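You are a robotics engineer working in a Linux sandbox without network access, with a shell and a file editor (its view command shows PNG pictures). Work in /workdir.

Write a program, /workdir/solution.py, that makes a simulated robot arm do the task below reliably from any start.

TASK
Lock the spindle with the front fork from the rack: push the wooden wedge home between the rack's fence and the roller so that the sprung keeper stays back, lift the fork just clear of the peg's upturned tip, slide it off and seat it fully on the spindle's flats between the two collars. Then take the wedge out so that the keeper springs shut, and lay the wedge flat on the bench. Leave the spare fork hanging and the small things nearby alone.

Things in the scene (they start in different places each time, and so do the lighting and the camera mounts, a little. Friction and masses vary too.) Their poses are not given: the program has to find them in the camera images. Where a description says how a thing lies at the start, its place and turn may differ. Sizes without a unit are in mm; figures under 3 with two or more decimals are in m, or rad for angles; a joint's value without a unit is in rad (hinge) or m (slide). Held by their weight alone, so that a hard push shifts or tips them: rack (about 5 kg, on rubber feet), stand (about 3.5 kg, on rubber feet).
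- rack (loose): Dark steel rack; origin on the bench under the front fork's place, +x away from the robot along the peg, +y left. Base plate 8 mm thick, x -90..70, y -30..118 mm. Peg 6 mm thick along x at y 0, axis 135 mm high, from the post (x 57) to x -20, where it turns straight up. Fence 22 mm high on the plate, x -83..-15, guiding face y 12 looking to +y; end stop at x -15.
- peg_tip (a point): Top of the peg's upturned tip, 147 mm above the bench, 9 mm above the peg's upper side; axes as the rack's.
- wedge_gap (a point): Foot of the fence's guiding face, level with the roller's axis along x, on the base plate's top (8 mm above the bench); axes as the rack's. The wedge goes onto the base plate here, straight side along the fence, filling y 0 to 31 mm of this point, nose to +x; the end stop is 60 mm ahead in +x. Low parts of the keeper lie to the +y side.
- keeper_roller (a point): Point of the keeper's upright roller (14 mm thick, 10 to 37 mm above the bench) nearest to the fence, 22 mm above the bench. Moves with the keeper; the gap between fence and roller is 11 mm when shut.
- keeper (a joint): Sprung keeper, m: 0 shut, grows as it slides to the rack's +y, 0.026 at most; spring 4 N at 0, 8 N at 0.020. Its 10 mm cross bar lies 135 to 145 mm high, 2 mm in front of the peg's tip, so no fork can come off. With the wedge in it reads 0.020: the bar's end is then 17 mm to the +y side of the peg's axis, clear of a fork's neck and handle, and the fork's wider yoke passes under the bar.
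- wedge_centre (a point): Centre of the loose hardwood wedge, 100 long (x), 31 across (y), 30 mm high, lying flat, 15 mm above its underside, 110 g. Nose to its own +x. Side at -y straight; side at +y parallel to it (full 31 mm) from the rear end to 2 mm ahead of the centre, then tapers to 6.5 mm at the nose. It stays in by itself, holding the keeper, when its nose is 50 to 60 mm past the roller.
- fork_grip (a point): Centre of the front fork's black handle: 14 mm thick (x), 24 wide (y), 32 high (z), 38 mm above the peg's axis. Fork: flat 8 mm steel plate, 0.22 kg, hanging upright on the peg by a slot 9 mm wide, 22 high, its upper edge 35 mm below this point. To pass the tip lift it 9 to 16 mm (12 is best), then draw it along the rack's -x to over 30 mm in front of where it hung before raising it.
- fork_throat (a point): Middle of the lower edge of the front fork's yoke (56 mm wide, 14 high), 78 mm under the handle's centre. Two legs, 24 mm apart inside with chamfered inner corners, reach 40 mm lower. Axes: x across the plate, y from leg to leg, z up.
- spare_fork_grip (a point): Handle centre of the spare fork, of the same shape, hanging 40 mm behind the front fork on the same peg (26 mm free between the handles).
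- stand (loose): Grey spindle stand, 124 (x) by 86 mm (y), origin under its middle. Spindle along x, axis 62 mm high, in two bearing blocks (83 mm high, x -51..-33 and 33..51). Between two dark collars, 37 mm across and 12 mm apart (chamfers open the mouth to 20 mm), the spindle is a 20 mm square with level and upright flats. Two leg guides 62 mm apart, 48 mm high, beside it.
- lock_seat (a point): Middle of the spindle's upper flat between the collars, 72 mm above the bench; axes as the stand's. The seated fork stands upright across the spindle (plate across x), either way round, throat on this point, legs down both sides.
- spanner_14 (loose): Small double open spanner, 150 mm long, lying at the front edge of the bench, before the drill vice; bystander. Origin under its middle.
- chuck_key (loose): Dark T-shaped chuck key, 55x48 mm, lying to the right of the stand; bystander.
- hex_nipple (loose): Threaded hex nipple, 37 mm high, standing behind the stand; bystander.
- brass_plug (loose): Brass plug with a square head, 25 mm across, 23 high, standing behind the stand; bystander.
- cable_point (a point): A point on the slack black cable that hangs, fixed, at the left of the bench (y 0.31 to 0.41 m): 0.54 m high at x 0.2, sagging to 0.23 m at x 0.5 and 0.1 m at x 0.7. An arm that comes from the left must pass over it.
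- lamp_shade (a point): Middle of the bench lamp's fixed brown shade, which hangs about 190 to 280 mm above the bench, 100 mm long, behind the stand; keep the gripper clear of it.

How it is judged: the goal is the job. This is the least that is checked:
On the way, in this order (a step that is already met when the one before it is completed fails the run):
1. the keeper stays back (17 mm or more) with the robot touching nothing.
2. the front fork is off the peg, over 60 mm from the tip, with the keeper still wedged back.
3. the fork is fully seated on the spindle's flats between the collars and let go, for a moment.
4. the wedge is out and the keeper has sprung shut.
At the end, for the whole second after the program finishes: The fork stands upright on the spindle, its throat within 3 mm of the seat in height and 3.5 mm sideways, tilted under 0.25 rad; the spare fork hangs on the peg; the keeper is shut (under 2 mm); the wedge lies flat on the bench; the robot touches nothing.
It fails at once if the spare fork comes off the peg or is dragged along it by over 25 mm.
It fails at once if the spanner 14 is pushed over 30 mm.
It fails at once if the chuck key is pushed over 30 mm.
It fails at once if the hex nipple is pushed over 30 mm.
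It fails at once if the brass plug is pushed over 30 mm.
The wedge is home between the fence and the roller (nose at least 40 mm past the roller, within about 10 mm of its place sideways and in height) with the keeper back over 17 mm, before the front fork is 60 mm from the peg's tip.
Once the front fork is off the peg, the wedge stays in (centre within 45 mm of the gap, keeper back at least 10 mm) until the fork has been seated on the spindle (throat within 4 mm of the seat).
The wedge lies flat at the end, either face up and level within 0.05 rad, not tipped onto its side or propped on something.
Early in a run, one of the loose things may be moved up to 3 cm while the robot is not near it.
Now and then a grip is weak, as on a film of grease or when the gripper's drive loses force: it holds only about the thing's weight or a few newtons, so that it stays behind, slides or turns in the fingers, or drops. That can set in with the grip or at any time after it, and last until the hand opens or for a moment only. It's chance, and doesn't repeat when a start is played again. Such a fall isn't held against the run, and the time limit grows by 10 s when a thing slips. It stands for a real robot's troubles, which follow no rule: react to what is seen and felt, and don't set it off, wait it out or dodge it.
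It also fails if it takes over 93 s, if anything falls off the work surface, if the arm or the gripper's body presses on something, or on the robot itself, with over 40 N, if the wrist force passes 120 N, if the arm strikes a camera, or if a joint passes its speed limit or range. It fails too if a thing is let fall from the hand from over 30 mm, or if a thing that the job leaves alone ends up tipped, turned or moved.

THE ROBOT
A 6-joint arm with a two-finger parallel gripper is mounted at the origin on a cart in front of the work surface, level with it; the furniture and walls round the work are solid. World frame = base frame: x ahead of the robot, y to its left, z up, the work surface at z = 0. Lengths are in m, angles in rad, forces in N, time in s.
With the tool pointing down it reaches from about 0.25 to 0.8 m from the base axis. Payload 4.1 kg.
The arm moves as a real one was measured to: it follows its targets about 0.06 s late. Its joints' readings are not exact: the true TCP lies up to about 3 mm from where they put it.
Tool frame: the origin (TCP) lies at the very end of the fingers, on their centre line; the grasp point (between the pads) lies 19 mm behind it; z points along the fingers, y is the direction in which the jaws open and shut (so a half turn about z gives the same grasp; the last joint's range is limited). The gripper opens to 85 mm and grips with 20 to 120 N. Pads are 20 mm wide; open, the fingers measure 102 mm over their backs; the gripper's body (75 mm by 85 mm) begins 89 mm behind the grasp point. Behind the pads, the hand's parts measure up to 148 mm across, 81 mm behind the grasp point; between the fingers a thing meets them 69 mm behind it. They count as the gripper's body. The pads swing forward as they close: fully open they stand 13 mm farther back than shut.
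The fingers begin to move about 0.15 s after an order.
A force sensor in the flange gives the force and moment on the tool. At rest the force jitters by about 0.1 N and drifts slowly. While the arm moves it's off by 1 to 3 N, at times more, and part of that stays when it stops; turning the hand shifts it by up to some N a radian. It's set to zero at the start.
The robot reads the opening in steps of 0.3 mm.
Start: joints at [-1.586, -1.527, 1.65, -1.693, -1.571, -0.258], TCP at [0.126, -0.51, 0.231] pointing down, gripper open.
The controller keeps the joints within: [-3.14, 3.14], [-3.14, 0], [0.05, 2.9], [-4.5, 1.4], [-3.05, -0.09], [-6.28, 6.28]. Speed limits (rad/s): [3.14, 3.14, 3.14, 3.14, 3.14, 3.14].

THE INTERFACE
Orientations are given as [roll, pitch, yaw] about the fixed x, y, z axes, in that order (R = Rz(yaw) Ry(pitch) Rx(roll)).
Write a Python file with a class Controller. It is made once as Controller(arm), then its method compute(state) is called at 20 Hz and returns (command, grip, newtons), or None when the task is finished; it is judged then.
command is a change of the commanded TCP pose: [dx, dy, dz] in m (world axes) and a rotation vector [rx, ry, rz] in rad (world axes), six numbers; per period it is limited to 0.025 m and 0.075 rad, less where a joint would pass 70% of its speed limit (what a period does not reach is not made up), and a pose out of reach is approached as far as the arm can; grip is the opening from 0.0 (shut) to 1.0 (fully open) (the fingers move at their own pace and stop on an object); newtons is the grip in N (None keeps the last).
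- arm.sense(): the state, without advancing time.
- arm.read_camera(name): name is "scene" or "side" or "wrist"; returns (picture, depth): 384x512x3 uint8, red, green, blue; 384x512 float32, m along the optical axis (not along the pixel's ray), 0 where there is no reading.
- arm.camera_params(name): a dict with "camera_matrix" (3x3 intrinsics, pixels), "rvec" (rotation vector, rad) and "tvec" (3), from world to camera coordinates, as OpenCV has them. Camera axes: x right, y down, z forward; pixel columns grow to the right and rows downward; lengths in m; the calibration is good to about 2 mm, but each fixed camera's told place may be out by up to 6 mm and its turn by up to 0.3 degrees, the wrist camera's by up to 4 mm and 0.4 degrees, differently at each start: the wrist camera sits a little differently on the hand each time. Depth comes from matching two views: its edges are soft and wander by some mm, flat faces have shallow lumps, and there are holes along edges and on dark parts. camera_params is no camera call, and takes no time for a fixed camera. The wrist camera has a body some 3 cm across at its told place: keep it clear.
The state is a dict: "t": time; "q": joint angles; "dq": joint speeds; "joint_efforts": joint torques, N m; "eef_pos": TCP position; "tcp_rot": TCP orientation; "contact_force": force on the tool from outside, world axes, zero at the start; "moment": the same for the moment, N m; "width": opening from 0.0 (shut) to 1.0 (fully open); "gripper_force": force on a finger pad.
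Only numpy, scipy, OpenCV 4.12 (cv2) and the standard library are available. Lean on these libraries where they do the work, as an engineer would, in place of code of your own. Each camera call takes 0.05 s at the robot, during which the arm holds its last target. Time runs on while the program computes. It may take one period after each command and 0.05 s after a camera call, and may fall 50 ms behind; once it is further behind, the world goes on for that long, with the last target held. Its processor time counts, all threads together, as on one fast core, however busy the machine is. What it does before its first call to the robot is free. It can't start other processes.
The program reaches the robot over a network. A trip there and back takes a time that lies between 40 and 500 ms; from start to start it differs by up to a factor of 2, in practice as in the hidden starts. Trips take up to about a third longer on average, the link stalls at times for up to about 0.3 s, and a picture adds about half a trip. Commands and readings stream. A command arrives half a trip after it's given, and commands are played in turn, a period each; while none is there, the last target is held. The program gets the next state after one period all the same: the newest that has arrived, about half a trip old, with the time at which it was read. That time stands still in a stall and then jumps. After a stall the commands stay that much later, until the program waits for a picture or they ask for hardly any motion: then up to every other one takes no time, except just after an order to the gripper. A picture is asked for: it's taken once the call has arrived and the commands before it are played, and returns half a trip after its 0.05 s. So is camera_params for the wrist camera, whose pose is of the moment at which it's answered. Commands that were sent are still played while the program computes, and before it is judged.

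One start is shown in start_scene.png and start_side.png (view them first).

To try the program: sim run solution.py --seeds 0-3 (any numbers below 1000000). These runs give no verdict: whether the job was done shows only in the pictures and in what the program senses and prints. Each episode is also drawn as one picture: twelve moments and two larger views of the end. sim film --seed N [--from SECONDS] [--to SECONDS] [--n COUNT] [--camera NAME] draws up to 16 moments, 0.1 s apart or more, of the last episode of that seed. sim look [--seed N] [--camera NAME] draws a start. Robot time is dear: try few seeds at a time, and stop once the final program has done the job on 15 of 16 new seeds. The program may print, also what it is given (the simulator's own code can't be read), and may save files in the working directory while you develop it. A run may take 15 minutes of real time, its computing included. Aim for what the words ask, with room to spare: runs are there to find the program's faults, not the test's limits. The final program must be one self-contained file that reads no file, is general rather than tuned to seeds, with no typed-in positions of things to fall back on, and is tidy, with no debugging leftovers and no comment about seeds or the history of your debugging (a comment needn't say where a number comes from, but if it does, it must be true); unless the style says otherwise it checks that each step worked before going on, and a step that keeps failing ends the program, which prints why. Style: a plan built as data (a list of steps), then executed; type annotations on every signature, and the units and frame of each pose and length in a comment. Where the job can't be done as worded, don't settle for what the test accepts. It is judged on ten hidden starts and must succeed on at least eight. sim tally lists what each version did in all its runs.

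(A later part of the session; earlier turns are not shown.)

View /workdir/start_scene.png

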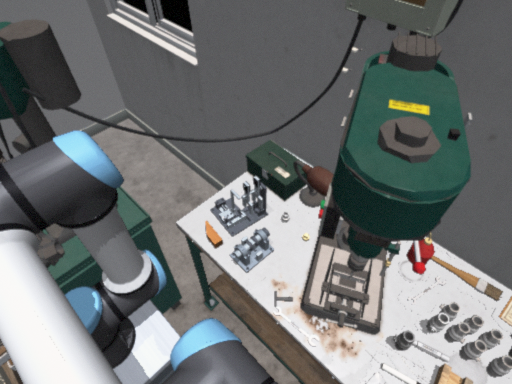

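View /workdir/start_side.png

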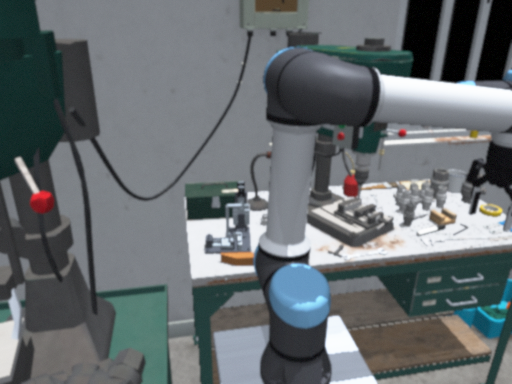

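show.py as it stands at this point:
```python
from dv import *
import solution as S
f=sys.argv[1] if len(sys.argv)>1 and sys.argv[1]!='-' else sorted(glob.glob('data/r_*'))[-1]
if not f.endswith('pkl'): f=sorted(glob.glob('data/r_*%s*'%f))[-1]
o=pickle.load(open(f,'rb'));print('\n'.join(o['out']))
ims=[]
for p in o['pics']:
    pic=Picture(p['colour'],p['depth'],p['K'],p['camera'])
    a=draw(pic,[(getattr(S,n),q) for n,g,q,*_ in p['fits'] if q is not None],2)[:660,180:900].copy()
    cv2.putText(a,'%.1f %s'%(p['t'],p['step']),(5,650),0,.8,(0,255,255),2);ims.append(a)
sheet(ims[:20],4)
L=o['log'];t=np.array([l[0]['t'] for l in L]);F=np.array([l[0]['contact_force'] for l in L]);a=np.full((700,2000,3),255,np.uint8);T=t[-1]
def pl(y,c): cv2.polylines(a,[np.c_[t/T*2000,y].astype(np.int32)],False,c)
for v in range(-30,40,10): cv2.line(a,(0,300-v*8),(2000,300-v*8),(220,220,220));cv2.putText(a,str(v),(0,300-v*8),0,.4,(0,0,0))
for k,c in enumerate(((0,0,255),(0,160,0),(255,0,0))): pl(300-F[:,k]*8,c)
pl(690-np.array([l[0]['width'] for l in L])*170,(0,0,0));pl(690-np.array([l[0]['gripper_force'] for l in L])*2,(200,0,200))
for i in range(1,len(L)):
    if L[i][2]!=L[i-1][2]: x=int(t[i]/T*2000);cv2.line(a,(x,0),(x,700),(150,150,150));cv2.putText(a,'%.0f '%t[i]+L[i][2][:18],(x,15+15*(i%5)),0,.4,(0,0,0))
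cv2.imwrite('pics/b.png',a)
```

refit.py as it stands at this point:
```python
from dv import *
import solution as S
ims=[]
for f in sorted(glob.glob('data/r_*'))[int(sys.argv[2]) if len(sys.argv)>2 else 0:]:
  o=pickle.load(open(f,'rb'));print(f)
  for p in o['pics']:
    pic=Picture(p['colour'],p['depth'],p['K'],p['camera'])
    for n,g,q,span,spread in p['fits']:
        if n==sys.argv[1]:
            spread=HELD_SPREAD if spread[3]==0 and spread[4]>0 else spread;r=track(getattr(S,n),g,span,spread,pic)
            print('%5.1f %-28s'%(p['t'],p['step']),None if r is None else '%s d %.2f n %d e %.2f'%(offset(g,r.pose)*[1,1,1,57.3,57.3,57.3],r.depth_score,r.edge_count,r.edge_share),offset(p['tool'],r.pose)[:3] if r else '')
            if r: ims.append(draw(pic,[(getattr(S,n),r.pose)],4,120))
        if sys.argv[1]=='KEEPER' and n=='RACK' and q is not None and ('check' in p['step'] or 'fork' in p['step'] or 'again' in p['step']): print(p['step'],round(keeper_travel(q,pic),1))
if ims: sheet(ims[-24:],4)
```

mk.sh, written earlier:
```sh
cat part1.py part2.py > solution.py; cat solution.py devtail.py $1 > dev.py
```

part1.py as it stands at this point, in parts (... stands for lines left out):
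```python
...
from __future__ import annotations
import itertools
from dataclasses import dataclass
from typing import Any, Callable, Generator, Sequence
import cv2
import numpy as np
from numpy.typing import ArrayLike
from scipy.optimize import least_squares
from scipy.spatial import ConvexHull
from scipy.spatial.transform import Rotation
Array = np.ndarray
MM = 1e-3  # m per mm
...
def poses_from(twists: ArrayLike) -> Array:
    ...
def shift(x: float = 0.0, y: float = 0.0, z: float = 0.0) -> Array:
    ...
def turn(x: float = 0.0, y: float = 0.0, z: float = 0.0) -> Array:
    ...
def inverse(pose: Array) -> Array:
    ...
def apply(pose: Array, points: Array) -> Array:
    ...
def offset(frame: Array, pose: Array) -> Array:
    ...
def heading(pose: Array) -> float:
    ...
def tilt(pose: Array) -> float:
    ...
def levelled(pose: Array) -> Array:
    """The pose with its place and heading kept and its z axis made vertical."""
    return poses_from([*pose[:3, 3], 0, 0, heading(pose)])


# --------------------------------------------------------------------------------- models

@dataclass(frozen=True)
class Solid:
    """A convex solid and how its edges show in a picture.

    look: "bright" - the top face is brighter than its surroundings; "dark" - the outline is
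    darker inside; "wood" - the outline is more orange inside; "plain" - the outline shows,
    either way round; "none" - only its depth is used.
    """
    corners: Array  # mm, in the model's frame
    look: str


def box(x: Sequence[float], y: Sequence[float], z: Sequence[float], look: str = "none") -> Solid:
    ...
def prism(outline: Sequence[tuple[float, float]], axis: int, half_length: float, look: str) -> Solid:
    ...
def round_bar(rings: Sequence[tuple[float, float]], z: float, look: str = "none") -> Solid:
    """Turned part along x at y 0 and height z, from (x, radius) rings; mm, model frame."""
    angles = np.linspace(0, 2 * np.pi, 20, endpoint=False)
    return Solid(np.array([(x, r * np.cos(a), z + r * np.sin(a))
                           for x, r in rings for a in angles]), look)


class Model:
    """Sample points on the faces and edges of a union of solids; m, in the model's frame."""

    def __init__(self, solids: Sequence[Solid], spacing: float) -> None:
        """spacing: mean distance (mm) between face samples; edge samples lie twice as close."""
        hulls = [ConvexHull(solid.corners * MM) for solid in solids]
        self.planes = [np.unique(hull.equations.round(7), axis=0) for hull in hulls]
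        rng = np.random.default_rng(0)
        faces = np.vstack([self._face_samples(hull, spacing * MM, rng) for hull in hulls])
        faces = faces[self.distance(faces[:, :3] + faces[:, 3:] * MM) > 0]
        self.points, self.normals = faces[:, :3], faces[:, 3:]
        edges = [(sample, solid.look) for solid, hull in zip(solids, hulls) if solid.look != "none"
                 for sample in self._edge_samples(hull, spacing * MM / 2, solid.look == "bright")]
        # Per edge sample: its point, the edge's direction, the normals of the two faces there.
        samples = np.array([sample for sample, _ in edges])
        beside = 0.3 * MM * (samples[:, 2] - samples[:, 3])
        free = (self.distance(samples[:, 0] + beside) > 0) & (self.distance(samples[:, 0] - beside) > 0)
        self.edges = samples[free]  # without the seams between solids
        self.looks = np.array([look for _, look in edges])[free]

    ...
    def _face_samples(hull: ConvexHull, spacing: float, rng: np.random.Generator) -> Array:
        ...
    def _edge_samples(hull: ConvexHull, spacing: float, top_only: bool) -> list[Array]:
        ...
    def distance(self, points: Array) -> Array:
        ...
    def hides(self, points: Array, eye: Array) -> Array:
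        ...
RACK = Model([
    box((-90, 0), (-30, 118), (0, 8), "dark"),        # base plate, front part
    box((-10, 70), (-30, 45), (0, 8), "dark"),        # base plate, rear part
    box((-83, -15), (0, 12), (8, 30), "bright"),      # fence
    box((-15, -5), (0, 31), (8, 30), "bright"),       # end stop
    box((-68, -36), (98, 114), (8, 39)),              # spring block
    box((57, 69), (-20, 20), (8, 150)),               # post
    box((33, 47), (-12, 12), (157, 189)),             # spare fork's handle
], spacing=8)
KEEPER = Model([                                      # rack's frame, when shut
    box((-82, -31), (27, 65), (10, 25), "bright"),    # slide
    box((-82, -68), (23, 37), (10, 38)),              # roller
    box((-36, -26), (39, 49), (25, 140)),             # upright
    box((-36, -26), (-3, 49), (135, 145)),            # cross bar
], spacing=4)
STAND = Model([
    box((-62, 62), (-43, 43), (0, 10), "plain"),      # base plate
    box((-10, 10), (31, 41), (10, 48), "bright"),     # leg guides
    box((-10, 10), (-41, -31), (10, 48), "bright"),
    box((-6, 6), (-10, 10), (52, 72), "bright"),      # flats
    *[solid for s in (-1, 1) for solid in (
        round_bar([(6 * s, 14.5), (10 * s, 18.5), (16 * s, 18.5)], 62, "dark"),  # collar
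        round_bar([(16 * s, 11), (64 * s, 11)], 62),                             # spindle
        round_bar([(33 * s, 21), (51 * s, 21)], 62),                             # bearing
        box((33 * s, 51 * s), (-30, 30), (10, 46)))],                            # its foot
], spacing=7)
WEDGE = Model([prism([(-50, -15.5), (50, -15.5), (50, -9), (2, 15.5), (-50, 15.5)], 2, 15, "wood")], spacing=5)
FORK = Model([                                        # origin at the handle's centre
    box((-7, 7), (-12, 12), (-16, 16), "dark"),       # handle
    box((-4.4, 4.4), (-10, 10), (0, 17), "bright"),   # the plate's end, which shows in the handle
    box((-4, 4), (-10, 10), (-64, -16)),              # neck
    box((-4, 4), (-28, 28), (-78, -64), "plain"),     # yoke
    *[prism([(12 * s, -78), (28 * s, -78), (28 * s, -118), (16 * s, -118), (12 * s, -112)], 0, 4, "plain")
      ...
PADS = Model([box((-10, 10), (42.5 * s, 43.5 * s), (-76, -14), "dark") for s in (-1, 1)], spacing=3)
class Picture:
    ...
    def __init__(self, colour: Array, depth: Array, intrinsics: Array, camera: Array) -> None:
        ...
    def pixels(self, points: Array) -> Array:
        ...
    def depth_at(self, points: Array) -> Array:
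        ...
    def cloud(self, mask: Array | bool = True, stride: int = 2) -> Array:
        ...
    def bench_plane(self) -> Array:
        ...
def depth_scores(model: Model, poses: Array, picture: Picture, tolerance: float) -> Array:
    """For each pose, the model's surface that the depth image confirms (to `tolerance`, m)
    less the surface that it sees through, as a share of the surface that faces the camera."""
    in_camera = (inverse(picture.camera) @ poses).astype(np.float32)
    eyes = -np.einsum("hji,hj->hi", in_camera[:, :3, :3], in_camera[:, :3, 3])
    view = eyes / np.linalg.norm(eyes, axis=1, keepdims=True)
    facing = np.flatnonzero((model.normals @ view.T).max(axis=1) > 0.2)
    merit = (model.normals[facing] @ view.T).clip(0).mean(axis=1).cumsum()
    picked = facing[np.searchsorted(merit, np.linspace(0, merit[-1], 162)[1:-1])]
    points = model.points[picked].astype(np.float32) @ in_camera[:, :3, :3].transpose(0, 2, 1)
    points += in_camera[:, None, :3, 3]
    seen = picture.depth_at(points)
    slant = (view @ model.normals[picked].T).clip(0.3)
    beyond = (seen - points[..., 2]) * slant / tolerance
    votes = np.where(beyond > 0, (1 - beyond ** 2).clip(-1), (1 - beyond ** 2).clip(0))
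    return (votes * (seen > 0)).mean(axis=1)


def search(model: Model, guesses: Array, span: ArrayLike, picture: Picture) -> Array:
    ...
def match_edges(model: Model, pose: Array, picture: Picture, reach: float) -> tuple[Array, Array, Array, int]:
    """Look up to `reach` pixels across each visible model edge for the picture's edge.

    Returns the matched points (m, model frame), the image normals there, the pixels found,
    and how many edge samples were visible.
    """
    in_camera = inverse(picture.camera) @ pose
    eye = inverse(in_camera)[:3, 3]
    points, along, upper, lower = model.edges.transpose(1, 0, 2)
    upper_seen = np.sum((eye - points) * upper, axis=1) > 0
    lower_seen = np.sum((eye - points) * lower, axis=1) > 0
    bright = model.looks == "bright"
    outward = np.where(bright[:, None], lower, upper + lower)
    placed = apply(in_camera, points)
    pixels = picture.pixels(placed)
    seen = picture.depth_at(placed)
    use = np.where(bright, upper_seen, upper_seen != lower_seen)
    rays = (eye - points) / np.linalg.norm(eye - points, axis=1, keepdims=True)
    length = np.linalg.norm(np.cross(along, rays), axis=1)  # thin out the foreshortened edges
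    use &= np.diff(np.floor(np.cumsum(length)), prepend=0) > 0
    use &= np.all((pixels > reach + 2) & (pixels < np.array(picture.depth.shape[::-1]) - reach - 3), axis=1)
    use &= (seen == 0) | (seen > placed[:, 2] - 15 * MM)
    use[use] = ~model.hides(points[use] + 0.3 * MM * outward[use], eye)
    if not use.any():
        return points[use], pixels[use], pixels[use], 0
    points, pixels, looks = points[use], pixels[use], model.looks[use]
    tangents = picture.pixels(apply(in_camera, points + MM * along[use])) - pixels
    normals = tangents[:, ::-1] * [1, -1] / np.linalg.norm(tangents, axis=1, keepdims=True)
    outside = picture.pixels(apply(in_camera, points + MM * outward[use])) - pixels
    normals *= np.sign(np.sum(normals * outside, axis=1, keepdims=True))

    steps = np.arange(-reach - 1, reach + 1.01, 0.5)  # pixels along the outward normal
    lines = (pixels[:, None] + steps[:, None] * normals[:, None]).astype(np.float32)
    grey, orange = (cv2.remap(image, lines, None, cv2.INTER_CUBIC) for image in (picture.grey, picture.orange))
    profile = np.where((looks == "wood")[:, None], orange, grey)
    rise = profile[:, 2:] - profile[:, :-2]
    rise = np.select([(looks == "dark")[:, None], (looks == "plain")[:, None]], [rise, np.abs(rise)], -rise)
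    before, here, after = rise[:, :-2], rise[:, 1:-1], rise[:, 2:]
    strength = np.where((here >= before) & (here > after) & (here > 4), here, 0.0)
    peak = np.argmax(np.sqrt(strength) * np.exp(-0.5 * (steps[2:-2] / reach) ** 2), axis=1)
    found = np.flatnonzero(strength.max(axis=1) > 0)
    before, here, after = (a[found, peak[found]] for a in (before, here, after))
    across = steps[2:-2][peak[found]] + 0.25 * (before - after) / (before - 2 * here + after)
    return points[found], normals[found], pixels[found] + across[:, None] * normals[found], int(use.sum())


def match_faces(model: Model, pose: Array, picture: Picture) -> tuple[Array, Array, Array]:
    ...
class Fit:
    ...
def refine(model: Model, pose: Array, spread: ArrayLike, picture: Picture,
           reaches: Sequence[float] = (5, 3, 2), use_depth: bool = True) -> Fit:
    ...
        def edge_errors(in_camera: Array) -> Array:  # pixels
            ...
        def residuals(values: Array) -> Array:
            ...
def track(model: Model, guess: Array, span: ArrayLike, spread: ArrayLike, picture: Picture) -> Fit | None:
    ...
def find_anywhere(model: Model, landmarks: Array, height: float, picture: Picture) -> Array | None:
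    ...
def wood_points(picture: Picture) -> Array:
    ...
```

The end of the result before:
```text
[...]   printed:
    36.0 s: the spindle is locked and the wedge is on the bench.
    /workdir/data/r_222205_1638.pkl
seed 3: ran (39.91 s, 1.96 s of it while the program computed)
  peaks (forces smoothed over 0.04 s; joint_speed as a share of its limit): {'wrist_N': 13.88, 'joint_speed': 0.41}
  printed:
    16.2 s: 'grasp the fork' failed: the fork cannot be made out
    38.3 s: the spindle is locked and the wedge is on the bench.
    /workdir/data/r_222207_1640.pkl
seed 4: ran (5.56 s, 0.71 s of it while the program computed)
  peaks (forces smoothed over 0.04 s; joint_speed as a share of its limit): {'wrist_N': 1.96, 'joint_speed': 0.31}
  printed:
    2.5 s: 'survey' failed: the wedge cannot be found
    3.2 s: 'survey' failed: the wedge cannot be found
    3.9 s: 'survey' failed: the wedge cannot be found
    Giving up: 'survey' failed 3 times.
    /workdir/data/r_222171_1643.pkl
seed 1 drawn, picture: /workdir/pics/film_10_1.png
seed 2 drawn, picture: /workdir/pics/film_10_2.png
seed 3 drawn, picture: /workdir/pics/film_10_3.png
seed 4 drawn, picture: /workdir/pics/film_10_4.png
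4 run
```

```bash
cd /workdir; python3 show.py 1643; cp pics/a.png pics/c.png; python3 show.py 1640
```

View /workdir/pics/c.png

View /workdir/pics/a.png

```text
0.1 go to the overlook
2.0 survey
  look t=2.5 dev [ 0.   -0.01  0.  ] F [ 3.31 -0.44 -0.04] w 85.0 scale 1.0000 z 0.0
     RACK [-1.39 -0.81  0.13  0.    0.   -1.18] d 0.41 n 138 e 0.96
     STAND [0.11 1.37 0.26 0.   0.   0.2 ] d 0.38 n 124 e 0.95
     WEDGE [ 0.73 -0.29 -0.14  0.    0.   -0.1 ] d 0.75 n 56 e 0.59
2.5 s: 'survey' failed: the wedge cannot be found
2.5 survey
  look t=3.2 dev [-0.    0.01 -0.01] F [ 2.96 -0.33 -0.06] w 85.0 scale 0.9985 z -0.0
     RACK [ 1.41  0.29  0.15  0.    0.   -0.09] d 0.38 n 137 e 0.96
     STAND [0.29 0.6  0.4  0.   0.   0.84] d 0.40 n 129 e 0.96
     WEDGE [-0.89  0.32 -0.19  0.    0.   -2.75] d 0.68 n 55 e 0.59
3.2 s: 'survey' failed: the wedge cannot be found
3.2 survey
  look t=3.9 dev [-0. -0. -0.] F [ 3.27 -0.43  0.01] w 85.0 scale 0.9985 z 0.0
     RACK [5.67 3.06 0.1  0.   0.   3.66] d 0.40 n 137 e 0.95
     STAND [ 2.59 -0.13  0.2   0.    0.    0.73] d 0.39 n 131 e 0.96
     WEDGE [-1.09  1.11 -0.54  0.    0.   -2.74] d 0.69 n 56 e 0.59
3.9 s: 'survey' failed: the wedge cannot be found
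Giving up: 'survey' failed 3 times.
0.1 go to the overlook
2.0 survey
  look t=2.5 dev [ 0.   -0.01  0.  ] F [-2.1  -0.16 -1.05] w 85.0 scale 1.0000 z 0.0
     RACK [0.18 1.86 0.21 0.   0.   0.03] d 0.38 n 133 e 0.96
     STAND [-0.94  0.2   0.2   0.    0.   -0.31] d 0.42 n 115 e 0.94
     WEDGE [ 1.02  1.49 -0.57  0.    0.    0.91] d 0.72 n 83 e 0.91
2.5 grasp the wedge
  look t=5.2 dev [-0.   -0.    0.01] F [-2.   -1.25 -0.91] w 50.0 scale 1.0008 z -0.0
     RACK [-0.46 -0.18 -0.61  0.    0.   -0.43] d 0.39 n 110 e 0.89
     STAND [-0.35 -1.05 -0.51  0.    0.   -0.09] d 0.22 n 27 e 0.71
     WEDGE [ 0.56  0.07 -0.72  1.48 -0.61 -0.19] d 0.78 n 82 e 0.99
     WEDGE [-1.23  1.83 -2.12  1.49 -0.61  1.18] d 0.78 n 81 e 0.99
7.4 bring the wedge to the gap
  look t=9.6 dev [-0.11 -0.02  0.09] F [-2.   -0.64 -2.32] w 28.7 scale 1.0030 z -1.1
     RACK [ 0.38  0.71 -0.66  0.    0.    0.05] d 0.17 n 55 e 0.86
     STAND None
     WEDGE [-0.03  0.39 -0.46 -0.   -0.26  0.  ] d 0.86 n 73 e 0.89
9.6 push the wedge home
  look t=12.7 dev [-0.66  0.73  0.43] F [-6.15 -6.99 -2.83] w 28.7 scale 1.0030 z -1.1
     RACK [-0.18 -0.16 -1.37  0.    0.    0.16] d 0.17 n 118 e 0.98
     STAND [-18.85   5.81  -1.2    0.     0.    -0.11] d 0.16 n 30 e 0.70
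     WEDGE [ 0.05 -0.08 -0.18 -0.    0.47 -0.  ] d 0.89 n 80 e 0.98
13.6 check the keeper is back
  look t=15.3 dev [0. 0. 0.] F [-2.16 -0.26 -0.99] w 50.0 scale 1.0030 z -1.1
     RACK [ 0.17 -0.39  0.94  0.    0.   -0.01] d 0.27 n 132 e 0.95
     STAND [-18.84   6.22  -0.95   0.     0.    -0.06] d 0.45 n 104 e 0.94
     keeper 19.9
15.3 grasp the fork
  look t=16.2 dev [ 0.    0.   -0.01] F [-1.27 -0.76 -0.59] w 50.0 scale 1.0030 z -1.1
     RACK [ 0.09 -0.13  0.13  0.    0.   -0.  ] d 0.27 n 130 e 0.95
     STAND [ 0.01 -0.03 -0.12  0.    0.    0.37] d 0.47 n 102 e 0.92
     FORK None
16.2 s: 'grasp the fork' failed: the fork cannot be made out
16.2 grasp the fork
  look t=17.0 dev [-0.  0.  0.] F [-1.78 -0.47 -0.61] w 50.0 scale 1.0030 z -1.1
     RACK [ 0.05 -0.01 -0.01  0.    0.    0.01] d 0.27 n 127 e 0.94
     STAND [-0.08  0.04 -0.07  0.    0.    0.02] d 0.49 n 102 e 0.93
     FORK [-2.49 -0.17 -0.17 -0.26  0.3  -1.05] d 0.18 n 90 e 0.79
19.4 lift the fork
  look t=20.5 dev [-0.1  -0.01  0.18] F [-1.98 -0.47 -3.13] w 21.8 scale 1.0030 z -1.1
     RACK [-0.45 -0.1  -0.15  0.    0.   -0.13] d 0.26 n 61 e 0.86
     STAND [-0.47 -0.15  0.01  0.    0.   -0.02] d 0.36 n 91 e 0.86
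     FORK [-0.11  0.09 -0.38  0.    0.31 -0.  ] d 0.66 n 113 e 0.76
20.5 slide the fork off
22.1 bring the fork to the stand
  look t=24.4 dev [-0.07 -0.06  0.15] F [-1.78  0.57 -2.7 ] w 21.8 scale 1.0030 z -1.1
     RACK [-0.17  0.39  0.45  0.    0.    0.29] d 0.39 n 127 e 0.92
     STAND [ 0.32 -0.09  0.79  0.    0.   -0.16] d 0.24 n 83 e 0.84
     FORK [-0.01  0.12  0.01 -0.    0.    0.  ] d 0.67 n 114 e 0.75
24.4 seat the fork
27.2 check the fork is seated
  look t=28.3 dev [-0.01  0.01 -0.01] F [-1.73 -0.42 -0.83] w 50.0 scale 1.0030 z -1.1
     RACK [-0.27 -0.04  0.19  0.    0.    0.06] d 0.41 n 106 e 0.95
     STAND [-0.43  0.23 -0.17  0.    0.   -0.03] d 0.32 n 97 e 0.96
     FORK [ 0.52 -0.18 -0.83  0.45 -0.53 -2.21] d 0.26 n 112 e 0.78
28.3 grasp the wedge again
  look t=30.3 dev [0. 0. 0.] F [-1.32 -0.37  0.22] w 50.0 scale 1.0030 z -1.1
     RACK [ 0.76  0.14 -0.56  0.    0.   -0.26] d 0.37 n 142 e 0.95
     STAND [ 0.68  0.3  -0.11  0.    0.   -0.75] d 0.43 n 67 e 0.83
     WEDGE [ 0.63 -0.23  1.32  0.42 -0.15 -0.16] d 0.73 n 59 e 1.00
     WEDGE [  6.83 -13.45   6.28  -2.52   0.25  -5.31] d 0.63 n 47 e 0.57
32.4 draw the wedge out
34.6 lay the wedge down
  look t=35.1 dev [-0.12 -0.02  0.09] F [-0.39 -0.15 -2.45] w 28.7 scale 1.0034 z -1.3
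     RACK [0.09 0.27 0.17 0.   0.   0.  ] d 0.14 n 58 e 0.94
     STAND None
     WEDGE [-0.55  0.27 -0.82  0.   -0.34 -0.  ] d 0.85 n 65 e 0.84
36.6 check the wedge is out
  look t=38.3 dev [0.01 0.   0.02] F [-1.55 -0.91 -0.65] w 50.0 scale 1.0034 z -1.3
     RACK [-0.11 -0.13 -0.1   0.    0.   -0.  ] d 0.48 n 145 e 0.97
     STAND [ 0.03  0.17 -0.22  0.    0.    0.48] d 0.49 n 85 e 0.87
     WEDGE [-0.09 -0.08 -0.59  0.57  0.65 -0.17] d 0.72 n 90 e 1.00
     WEDGE [ 2.72  0.99 -2.49  0.62  0.43 -2.22] d 0.71 n 90 e 1.00
     keeper -0.1
38.3 s: the spindle is locked and the wedge is on the bench.
```

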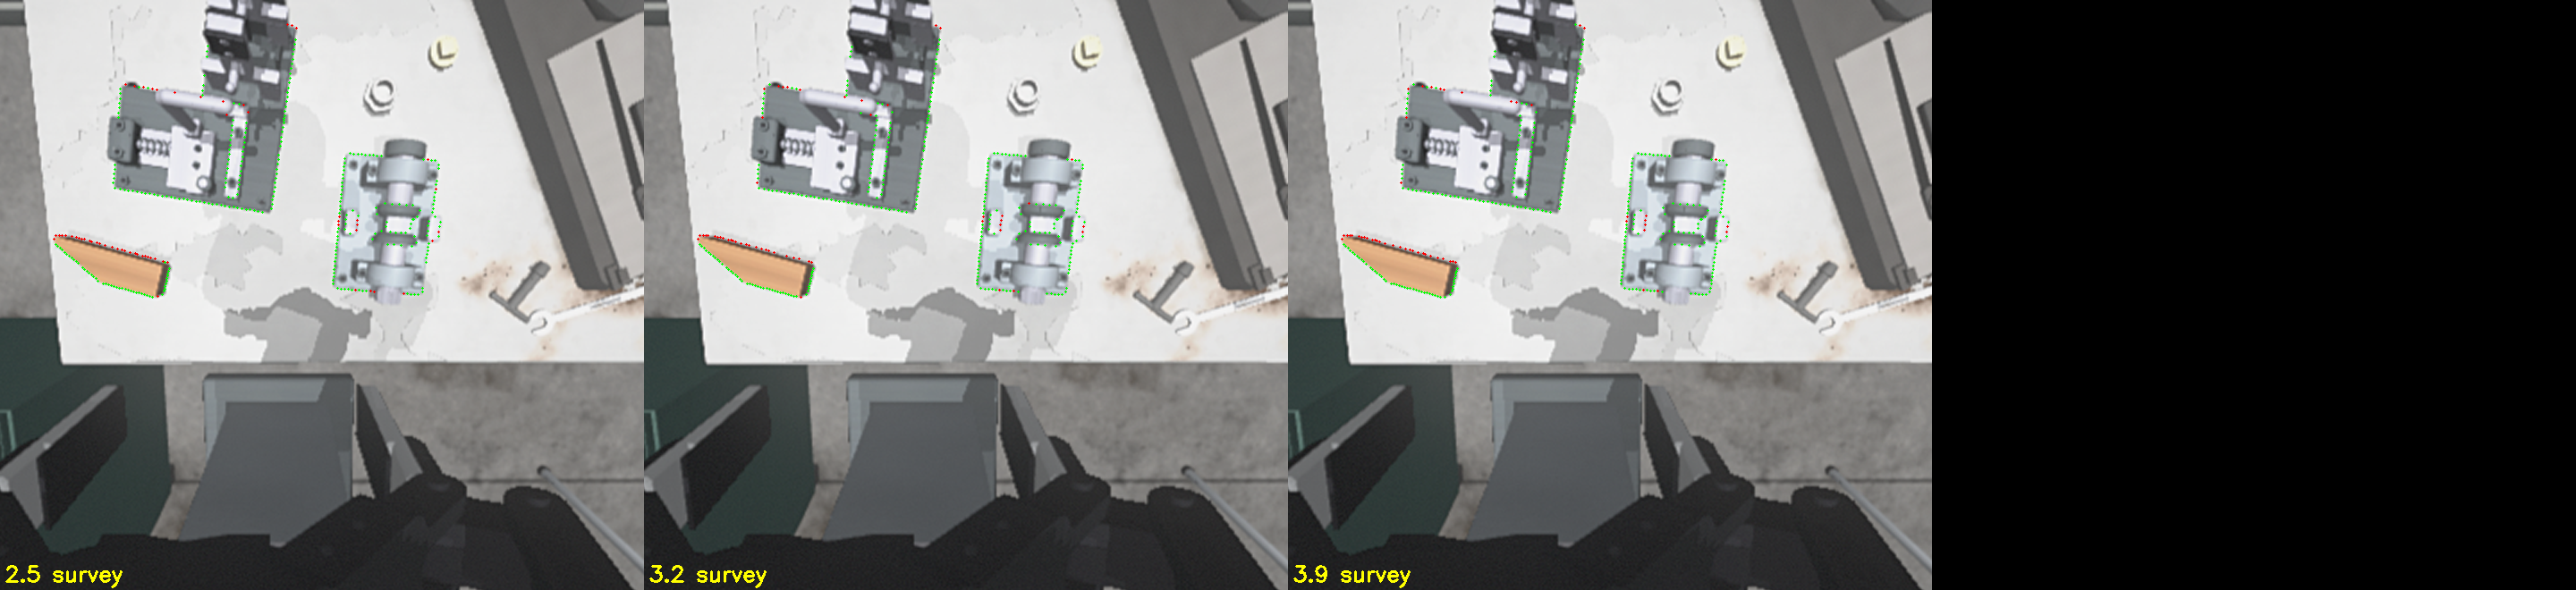

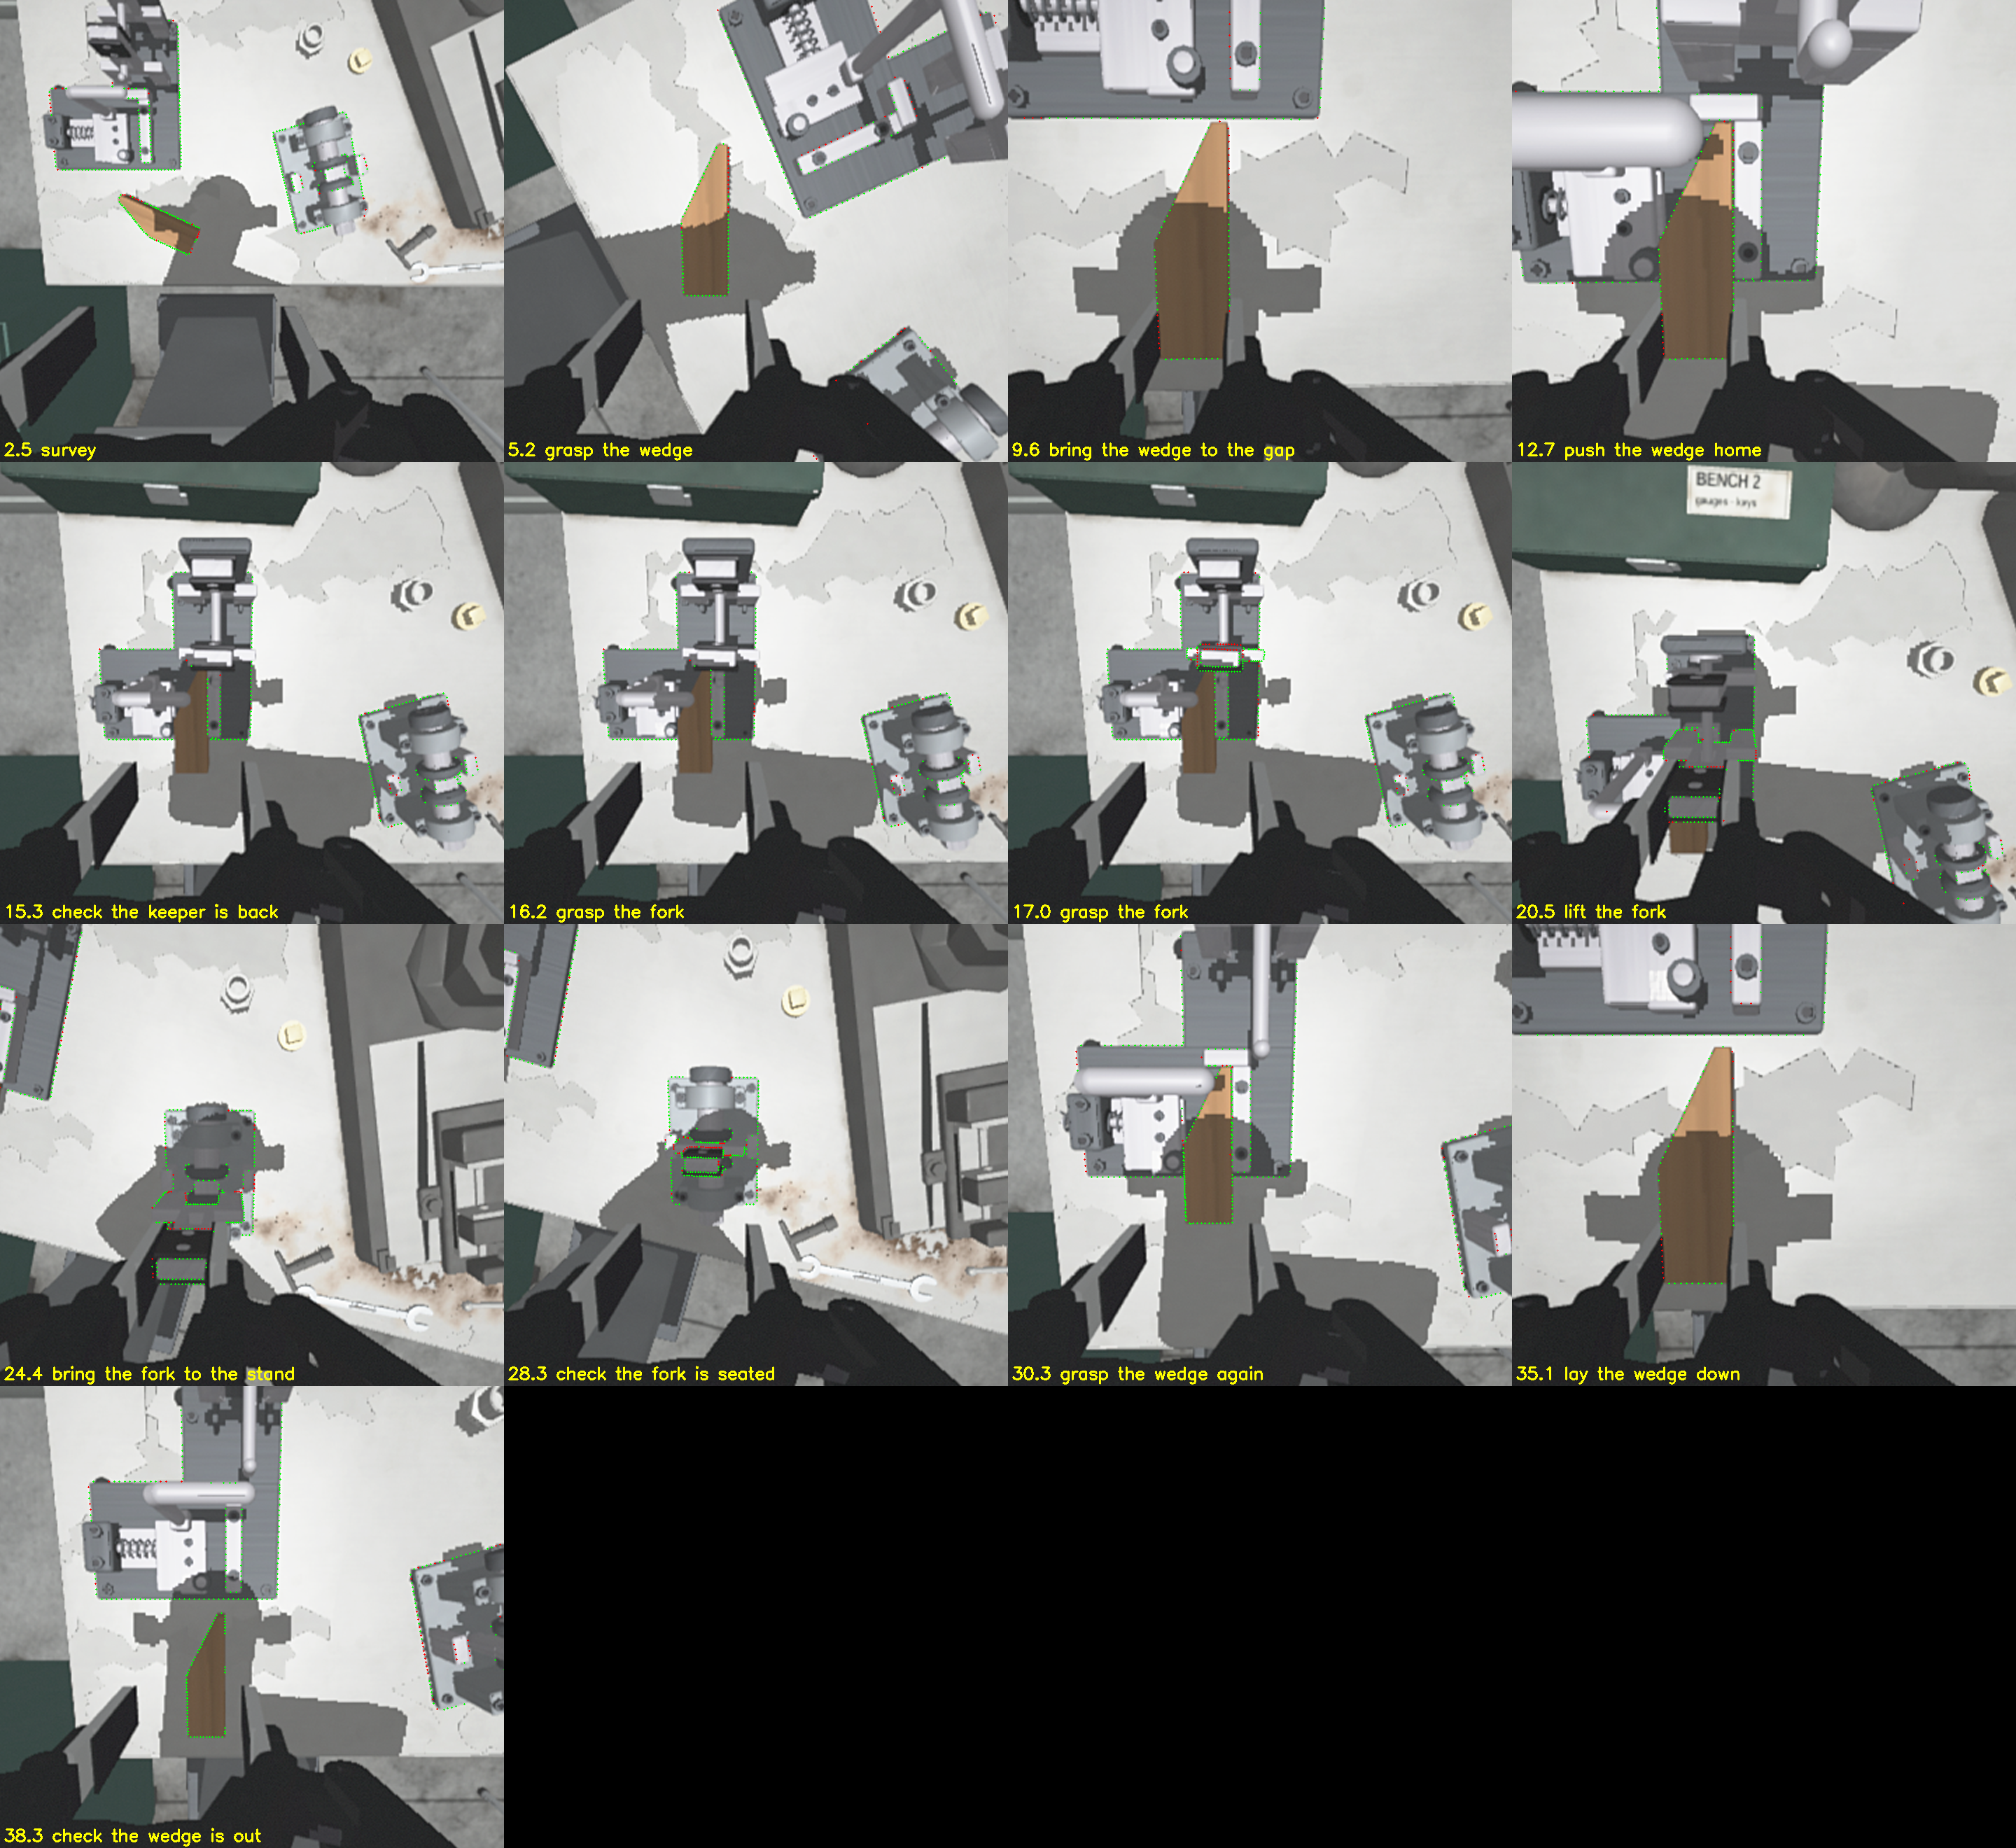

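```bash
cd /workdir; python3 - <<'E'
s=open('part1.py').read()
def rep(a,b):
    global s
    assert a in s,a
    s=s.replace(a,b)
rep('''    look: "bright" - the top face is brighter than its surroundings; "dark" - the outline is
    darker inside; "wood" - the outline is more orange inside; "plain" - the outline shows,
    either way round; "none" - only its depth is used.''','''    look: "bright" or "wood" - the top face is brighter, or more orange, than its surroundings;
    "dark" - the outline is darker inside; "plain" - the outline shows, either way round;
    "none" - only its depth is used.''')
rep('''class Model:''','''TOP_FACE_LOOKS = ("bright", "wood")


class Model:''')
rep('solid.look == "bright")]','solid.look in TOP_FACE_LOOKS)]')
rep('''    bright = model.looks == "bright"
    outward = np.where(bright[:, None]''','''    of_top = np.isin(model.looks, TOP_FACE_LOOKS)
    outward = np.where(of_top[:, None]''')
rep("np.where(bright, upper_seen","np.where(of_top, upper_seen")
rep('''    facing = np.flatnonzero((model.normals @ view.T).max(axis=1) > 0.2)
    merit = (model.normals[facing] @ view.T).clip(0).mean(axis=1).cumsum()
    picked = facing[np.searchsorted(merit, np.linspace(0, merit[-1], 162)[1:-1])]
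''','''    merit = ((model.normals @ view[::len(view) // 40 + 1].T).clip(0) ** 2).mean(axis=1).cumsum()
    picked = np.searchsorted(merit, np.linspace(0, merit[-1], 162)[1:-1])  # favour faces seen squarely
''')
rep('''    votes = np.where(beyond > 0, (1 - beyond ** 2).clip(-1), (1 - beyond ** 2).clip(0))''','''    votes = (1 - beyond ** 2).clip(np.where(beyond > 0, -0.5, 0))''')
open('part1.py','w').write(s)
E
sh mk.sh; python3 refit.py WEDGE 1; python3 refit.py FORK
```

```text
data/r_222171_1643.pkl
  2.5 survey                       [ 0.477 -0.33  -0.067  0.     0.    -0.119] d 0.76 n 86 e 1.00 [  33.8   -153.639  295.065]
  3.2 survey                       [-1.076  0.291 -0.182  0.     0.    -2.931] d 0.72 n 86 e 1.00 [  33.673 -153.953  295.189]
  3.9 survey                       [-1.362  1.048 -0.334  0.     0.    -2.88 ] d 0.68 n 86 e 1.00 [  33.805 -153.832  295.336]
data/r_222205_1635.pkl
  2.5 survey                       [ 0.663  1.413 -0.684  0.     0.     0.215] d 0.76 n 89 e 1.00 [ -5.21  -42.28  295.683]
  4.9 grasp the wedge              [-0.186  0.188 -0.399  0.382 -0.455  0.448] d 0.84 n 89 e 1.00 [37.815 -0.182 91.1  ]
  4.9 grasp the wedge              [ 2.406  1.618 -2.302  0.284 -0.501 -1.769] d 0.82 n 89 e 1.00 [37.806 -0.161 91.072]
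  8.9 bring the wedge to the gap   [-0.467  0.85  -1.011  0.    -1.213  0.   ] d 0.83 n 65 e 0.80 [37.46  -0.506 -7.401]
 12.0 push the wedge home          [ 0.481 -0.258  0.395  0.     0.81  -0.   ] d 0.82 n 51 e 0.69 [37.89  -0.284 -7.745]
 28.1 grasp the wedge again        [ 0.051 -0.425  1.513 -0.896  0.426  0.226] d 0.83 n 88 e 1.00 [38.066  0.429 81.631]
 28.1 grasp the wedge again        [-30.547   9.726   6.617  -2.061   0.415   0.777] d 0.74 n 44 e 0.49 [44.072  2.501 81.387]
 32.9 lay the wedge down           [-0.53   0.439 -1.092  0.    -1.579  0.   ] d 0.78 n 52 e 0.63 [37.554 -0.239 -6.444]
 36.3 check the wedge is out       [ 0.    -0.081 -0.66  -0.776 -0.832 -0.246] d 0.75 n 85 e 0.99 [-22.      0.079 135.651]
 36.3 check the wedge is out       [ 1.159  1.556 -2.52  -0.81  -0.85  -0.618] d 0.76 n 85 e 0.99 [-21.994   0.09  135.624]
data/r_222205_1638.pkl
  2.5 survey                       [ 1.848  0.626 -0.843  0.     0.     0.133] d 0.74 n 89 e 1.00 [ -0.435 -98.227 295.837]
  5.1 grasp the wedge              [28.661  4.818 -0.39  -1.977  0.058 -0.176] d 0.81 n 89 e 1.00 [66.661 -4.815 91.262]
  5.1 grasp the wedge              [-2.127  1.237 -2.235 -0.188 -0.078 -0.973] d 0.80 n 89 e 1.00 [66.664 -5.277 91.239]
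  9.5 bring the wedge to the gap   [-0.133 -0.3   -0.816  0.    -1.058  0.   ] d 0.78 n 75 e 0.91 [37.853  0.092 -7.266]
 12.5 push the wedge home          [-0.29   0.109 -0.442 -0.    -0.003  0.   ] d 0.84 n 78 e 0.95 [37.981  0.372 -7.177]
 27.9 grasp the wedge again        [ 0.665 -0.313  1.108 -0.529 -0.725 -0.06 ] d 0.81 n 83 e 1.00 [38.703  0.304 81.799]
 27.9 grasp the wedge again        [ 18.501 -12.803   6.331   1.023   0.014  -0.412] d 0.66 n 46 e 0.59 [30.215  0.554 81.548]
 32.8 lay the wedge down           [-1.005  0.664 -1.056  0.    -1.047 -0.   ] d 0.80 n 73 e 0.90 [36.929 -0.486 -7.304]
 36.0 check the wedge is out       [ 0.539 -0.543 -0.327  0.124 -0.675  0.16 ] d 0.76 n 86 e 1.00 [-21.468   0.534 135.308]
 36.0 check the wedge is out       [ 2.959  1.224 -2.532  0.279 -0.632 -3.002] d 0.76 n 86 e 1.00 [-21.526   0.488 135.389]
data/r_222207_1640.pkl
  2.5 survey                       [ 1.491  0.752 -0.305  0.     0.     1.268] d 0.78 n 67 e 0.75 [ 15.86  -68.69  295.303]
  5.2 grasp the wedge              [ 0.371  0.181 -0.864  1.012 -0.697 -0.068] d 0.79 n 89 e 1.00 [38.372 -0.176 91.426]
  5.2 grasp the wedge              [-1.453  1.705 -2.38   0.03  -0.725  1.286] d 0.80 n 89 e 1.00 [38.374  0.076 91.429]
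  9.6 bring the wedge to the gap   [-0.02   0.395 -0.457 -0.    -0.209  0.   ] d 0.85 n 71 e 0.88 [37.898 -0.2   -7.951]
 12.7 push the wedge home          [ 0.048 -0.08  -0.182 -0.     0.535 -0.   ] d 0.90 n 79 e 0.98 [37.94  -0.119 -7.768]
 30.3 grasp the wedge again        [ 0.498 -0.275  1.217 -0.458  0.092  0.307] d 0.77 n 84 e 1.00 [38.495  0.273 82.149]
 30.3 grasp the wedge again        [ 17.27  -14.159   6.5    -1.498   0.02   -5.255] d 0.71 n 43 e 0.55 [28.196 -0.179 81.731]
 35.1 lay the wedge down           [-0.302 -0.015 -0.47   0.    -0.09   0.   ] d 0.86 n 69 e 0.85 [37.678  0.069 -7.63 ]
 38.3 check the wedge is out       [ 0.392 -0.006 -0.277  0.374  0.051  0.106] d 0.76 n 85 e 0.99 [-21.608   0.002 135.258]
 38.3 check the wedge is out       [ 3.25   1.099 -2.234  0.582 -0.034 -1.939] d 0.75 n 85 e 0.99 [-21.605  -0.053 135.243]
data/r_222055_1496.pkl
 31.7 grasp the fork               [ 1.666 -0.181 -0.086  0.16   0.146  0.672] d 0.39 n 100 e 0.87 [61.669 10.181 42.087]
 35.1 lift the fork                [ 0.002  0.127 -0.571  0.     0.44   0.   ] d 0.67 n 121 e 0.78 [  0.002  -0.127 -18.429]
 39.0 bring the fork to the stand  [-0.409  1.707 -1.049 -0.    -0.05  -0.   ] d 0.63 n 126 e 0.78 [  0.037  -0.125 -18.377]
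 42.7 check the fork is seated     [ 0.212  1.814 -0.622  0.639  1.176  1.023] d 0.47 n 104 e 0.76 [30.216 -1.824 65.64 ]
data/r_222171_1643.pkl
data/r_222205_1635.pkl
 15.5 grasp the fork               [-1.327 -0.15  -0.324 -0.087  0.381 -0.378] d 0.32 n 103 e 0.90 [58.668 10.151 42.33 ]
 18.9 lift the fork                [ 0.243 -0.225 -0.796 -0.     0.094  0.   ] d 0.57 n 117 e 0.77 [  0.243   0.225 -18.204]
 22.4 bring the fork to the stand  [-0.029  0.41   0.173  0.     0.299 -0.   ] d 0.61 n 140 e 0.90 [  0.214  -0.185 -18.377]
 26.4 check the fork is seated     [-0.061  0.095 -1.2    0.406  0.045  0.331] d 0.35 n 129 e 0.90 [29.941 -0.104 66.213]
data/r_222205_1638.pkl
 15.6 grasp the fork               [-0.152  0.419 -0.558 -0.219  0.205 -1.744] d 0.33 n 110 e 0.92 [59.847  9.58  42.559]
 19.0 lift the fork                [ 0.071  0.133 -0.858  0.     0.338  0.   ] d 0.70 n 123 e 0.78 [  0.071  -0.133 -18.142]
 22.4 bring the fork to the stand  [0.226 0.124 0.585 0.    0.002 0.   ] d 0.70 n 136 e 0.84 [  0.272  -0.259 -18.668]
 26.1 check the fork is seated     [-0.097 -0.153 -1.5   -0.47   0.286 -0.575] d 0.39 n 125 e 0.87 [29.911  0.14  66.543]
data/r_222207_1640.pkl
 16.2 grasp the fork               [-2.417 -0.213 -0.376 -0.336  0.297 -1.072] d 0.23 n 90 e 0.78 [57.58  10.21  42.382]
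 17.0 grasp the fork               [-2.472 -0.185  0.084 -0.27   0.299 -0.942] d 0.30 n 91 e 0.80 [57.532 10.18  41.913]
 20.5 lift the fork                [-0.11   0.094 -0.375  0.     0.314 -0.   ] d 0.63 n 113 e 0.76 [ -0.11   -0.094 -18.625]
 24.4 bring the fork to the stand  [-0.011  0.124  0.012 -0.     0.01  -0.   ] d 0.64 n 114 e 0.75 [ -0.121  -0.219 -18.637]
 28.3 check the fork is seated     [ 0.512 -0.165 -0.868  0.449 -0.518 -2.108] d 0.33 n 115 e 0.80 [30.522  0.156 65.883]
```

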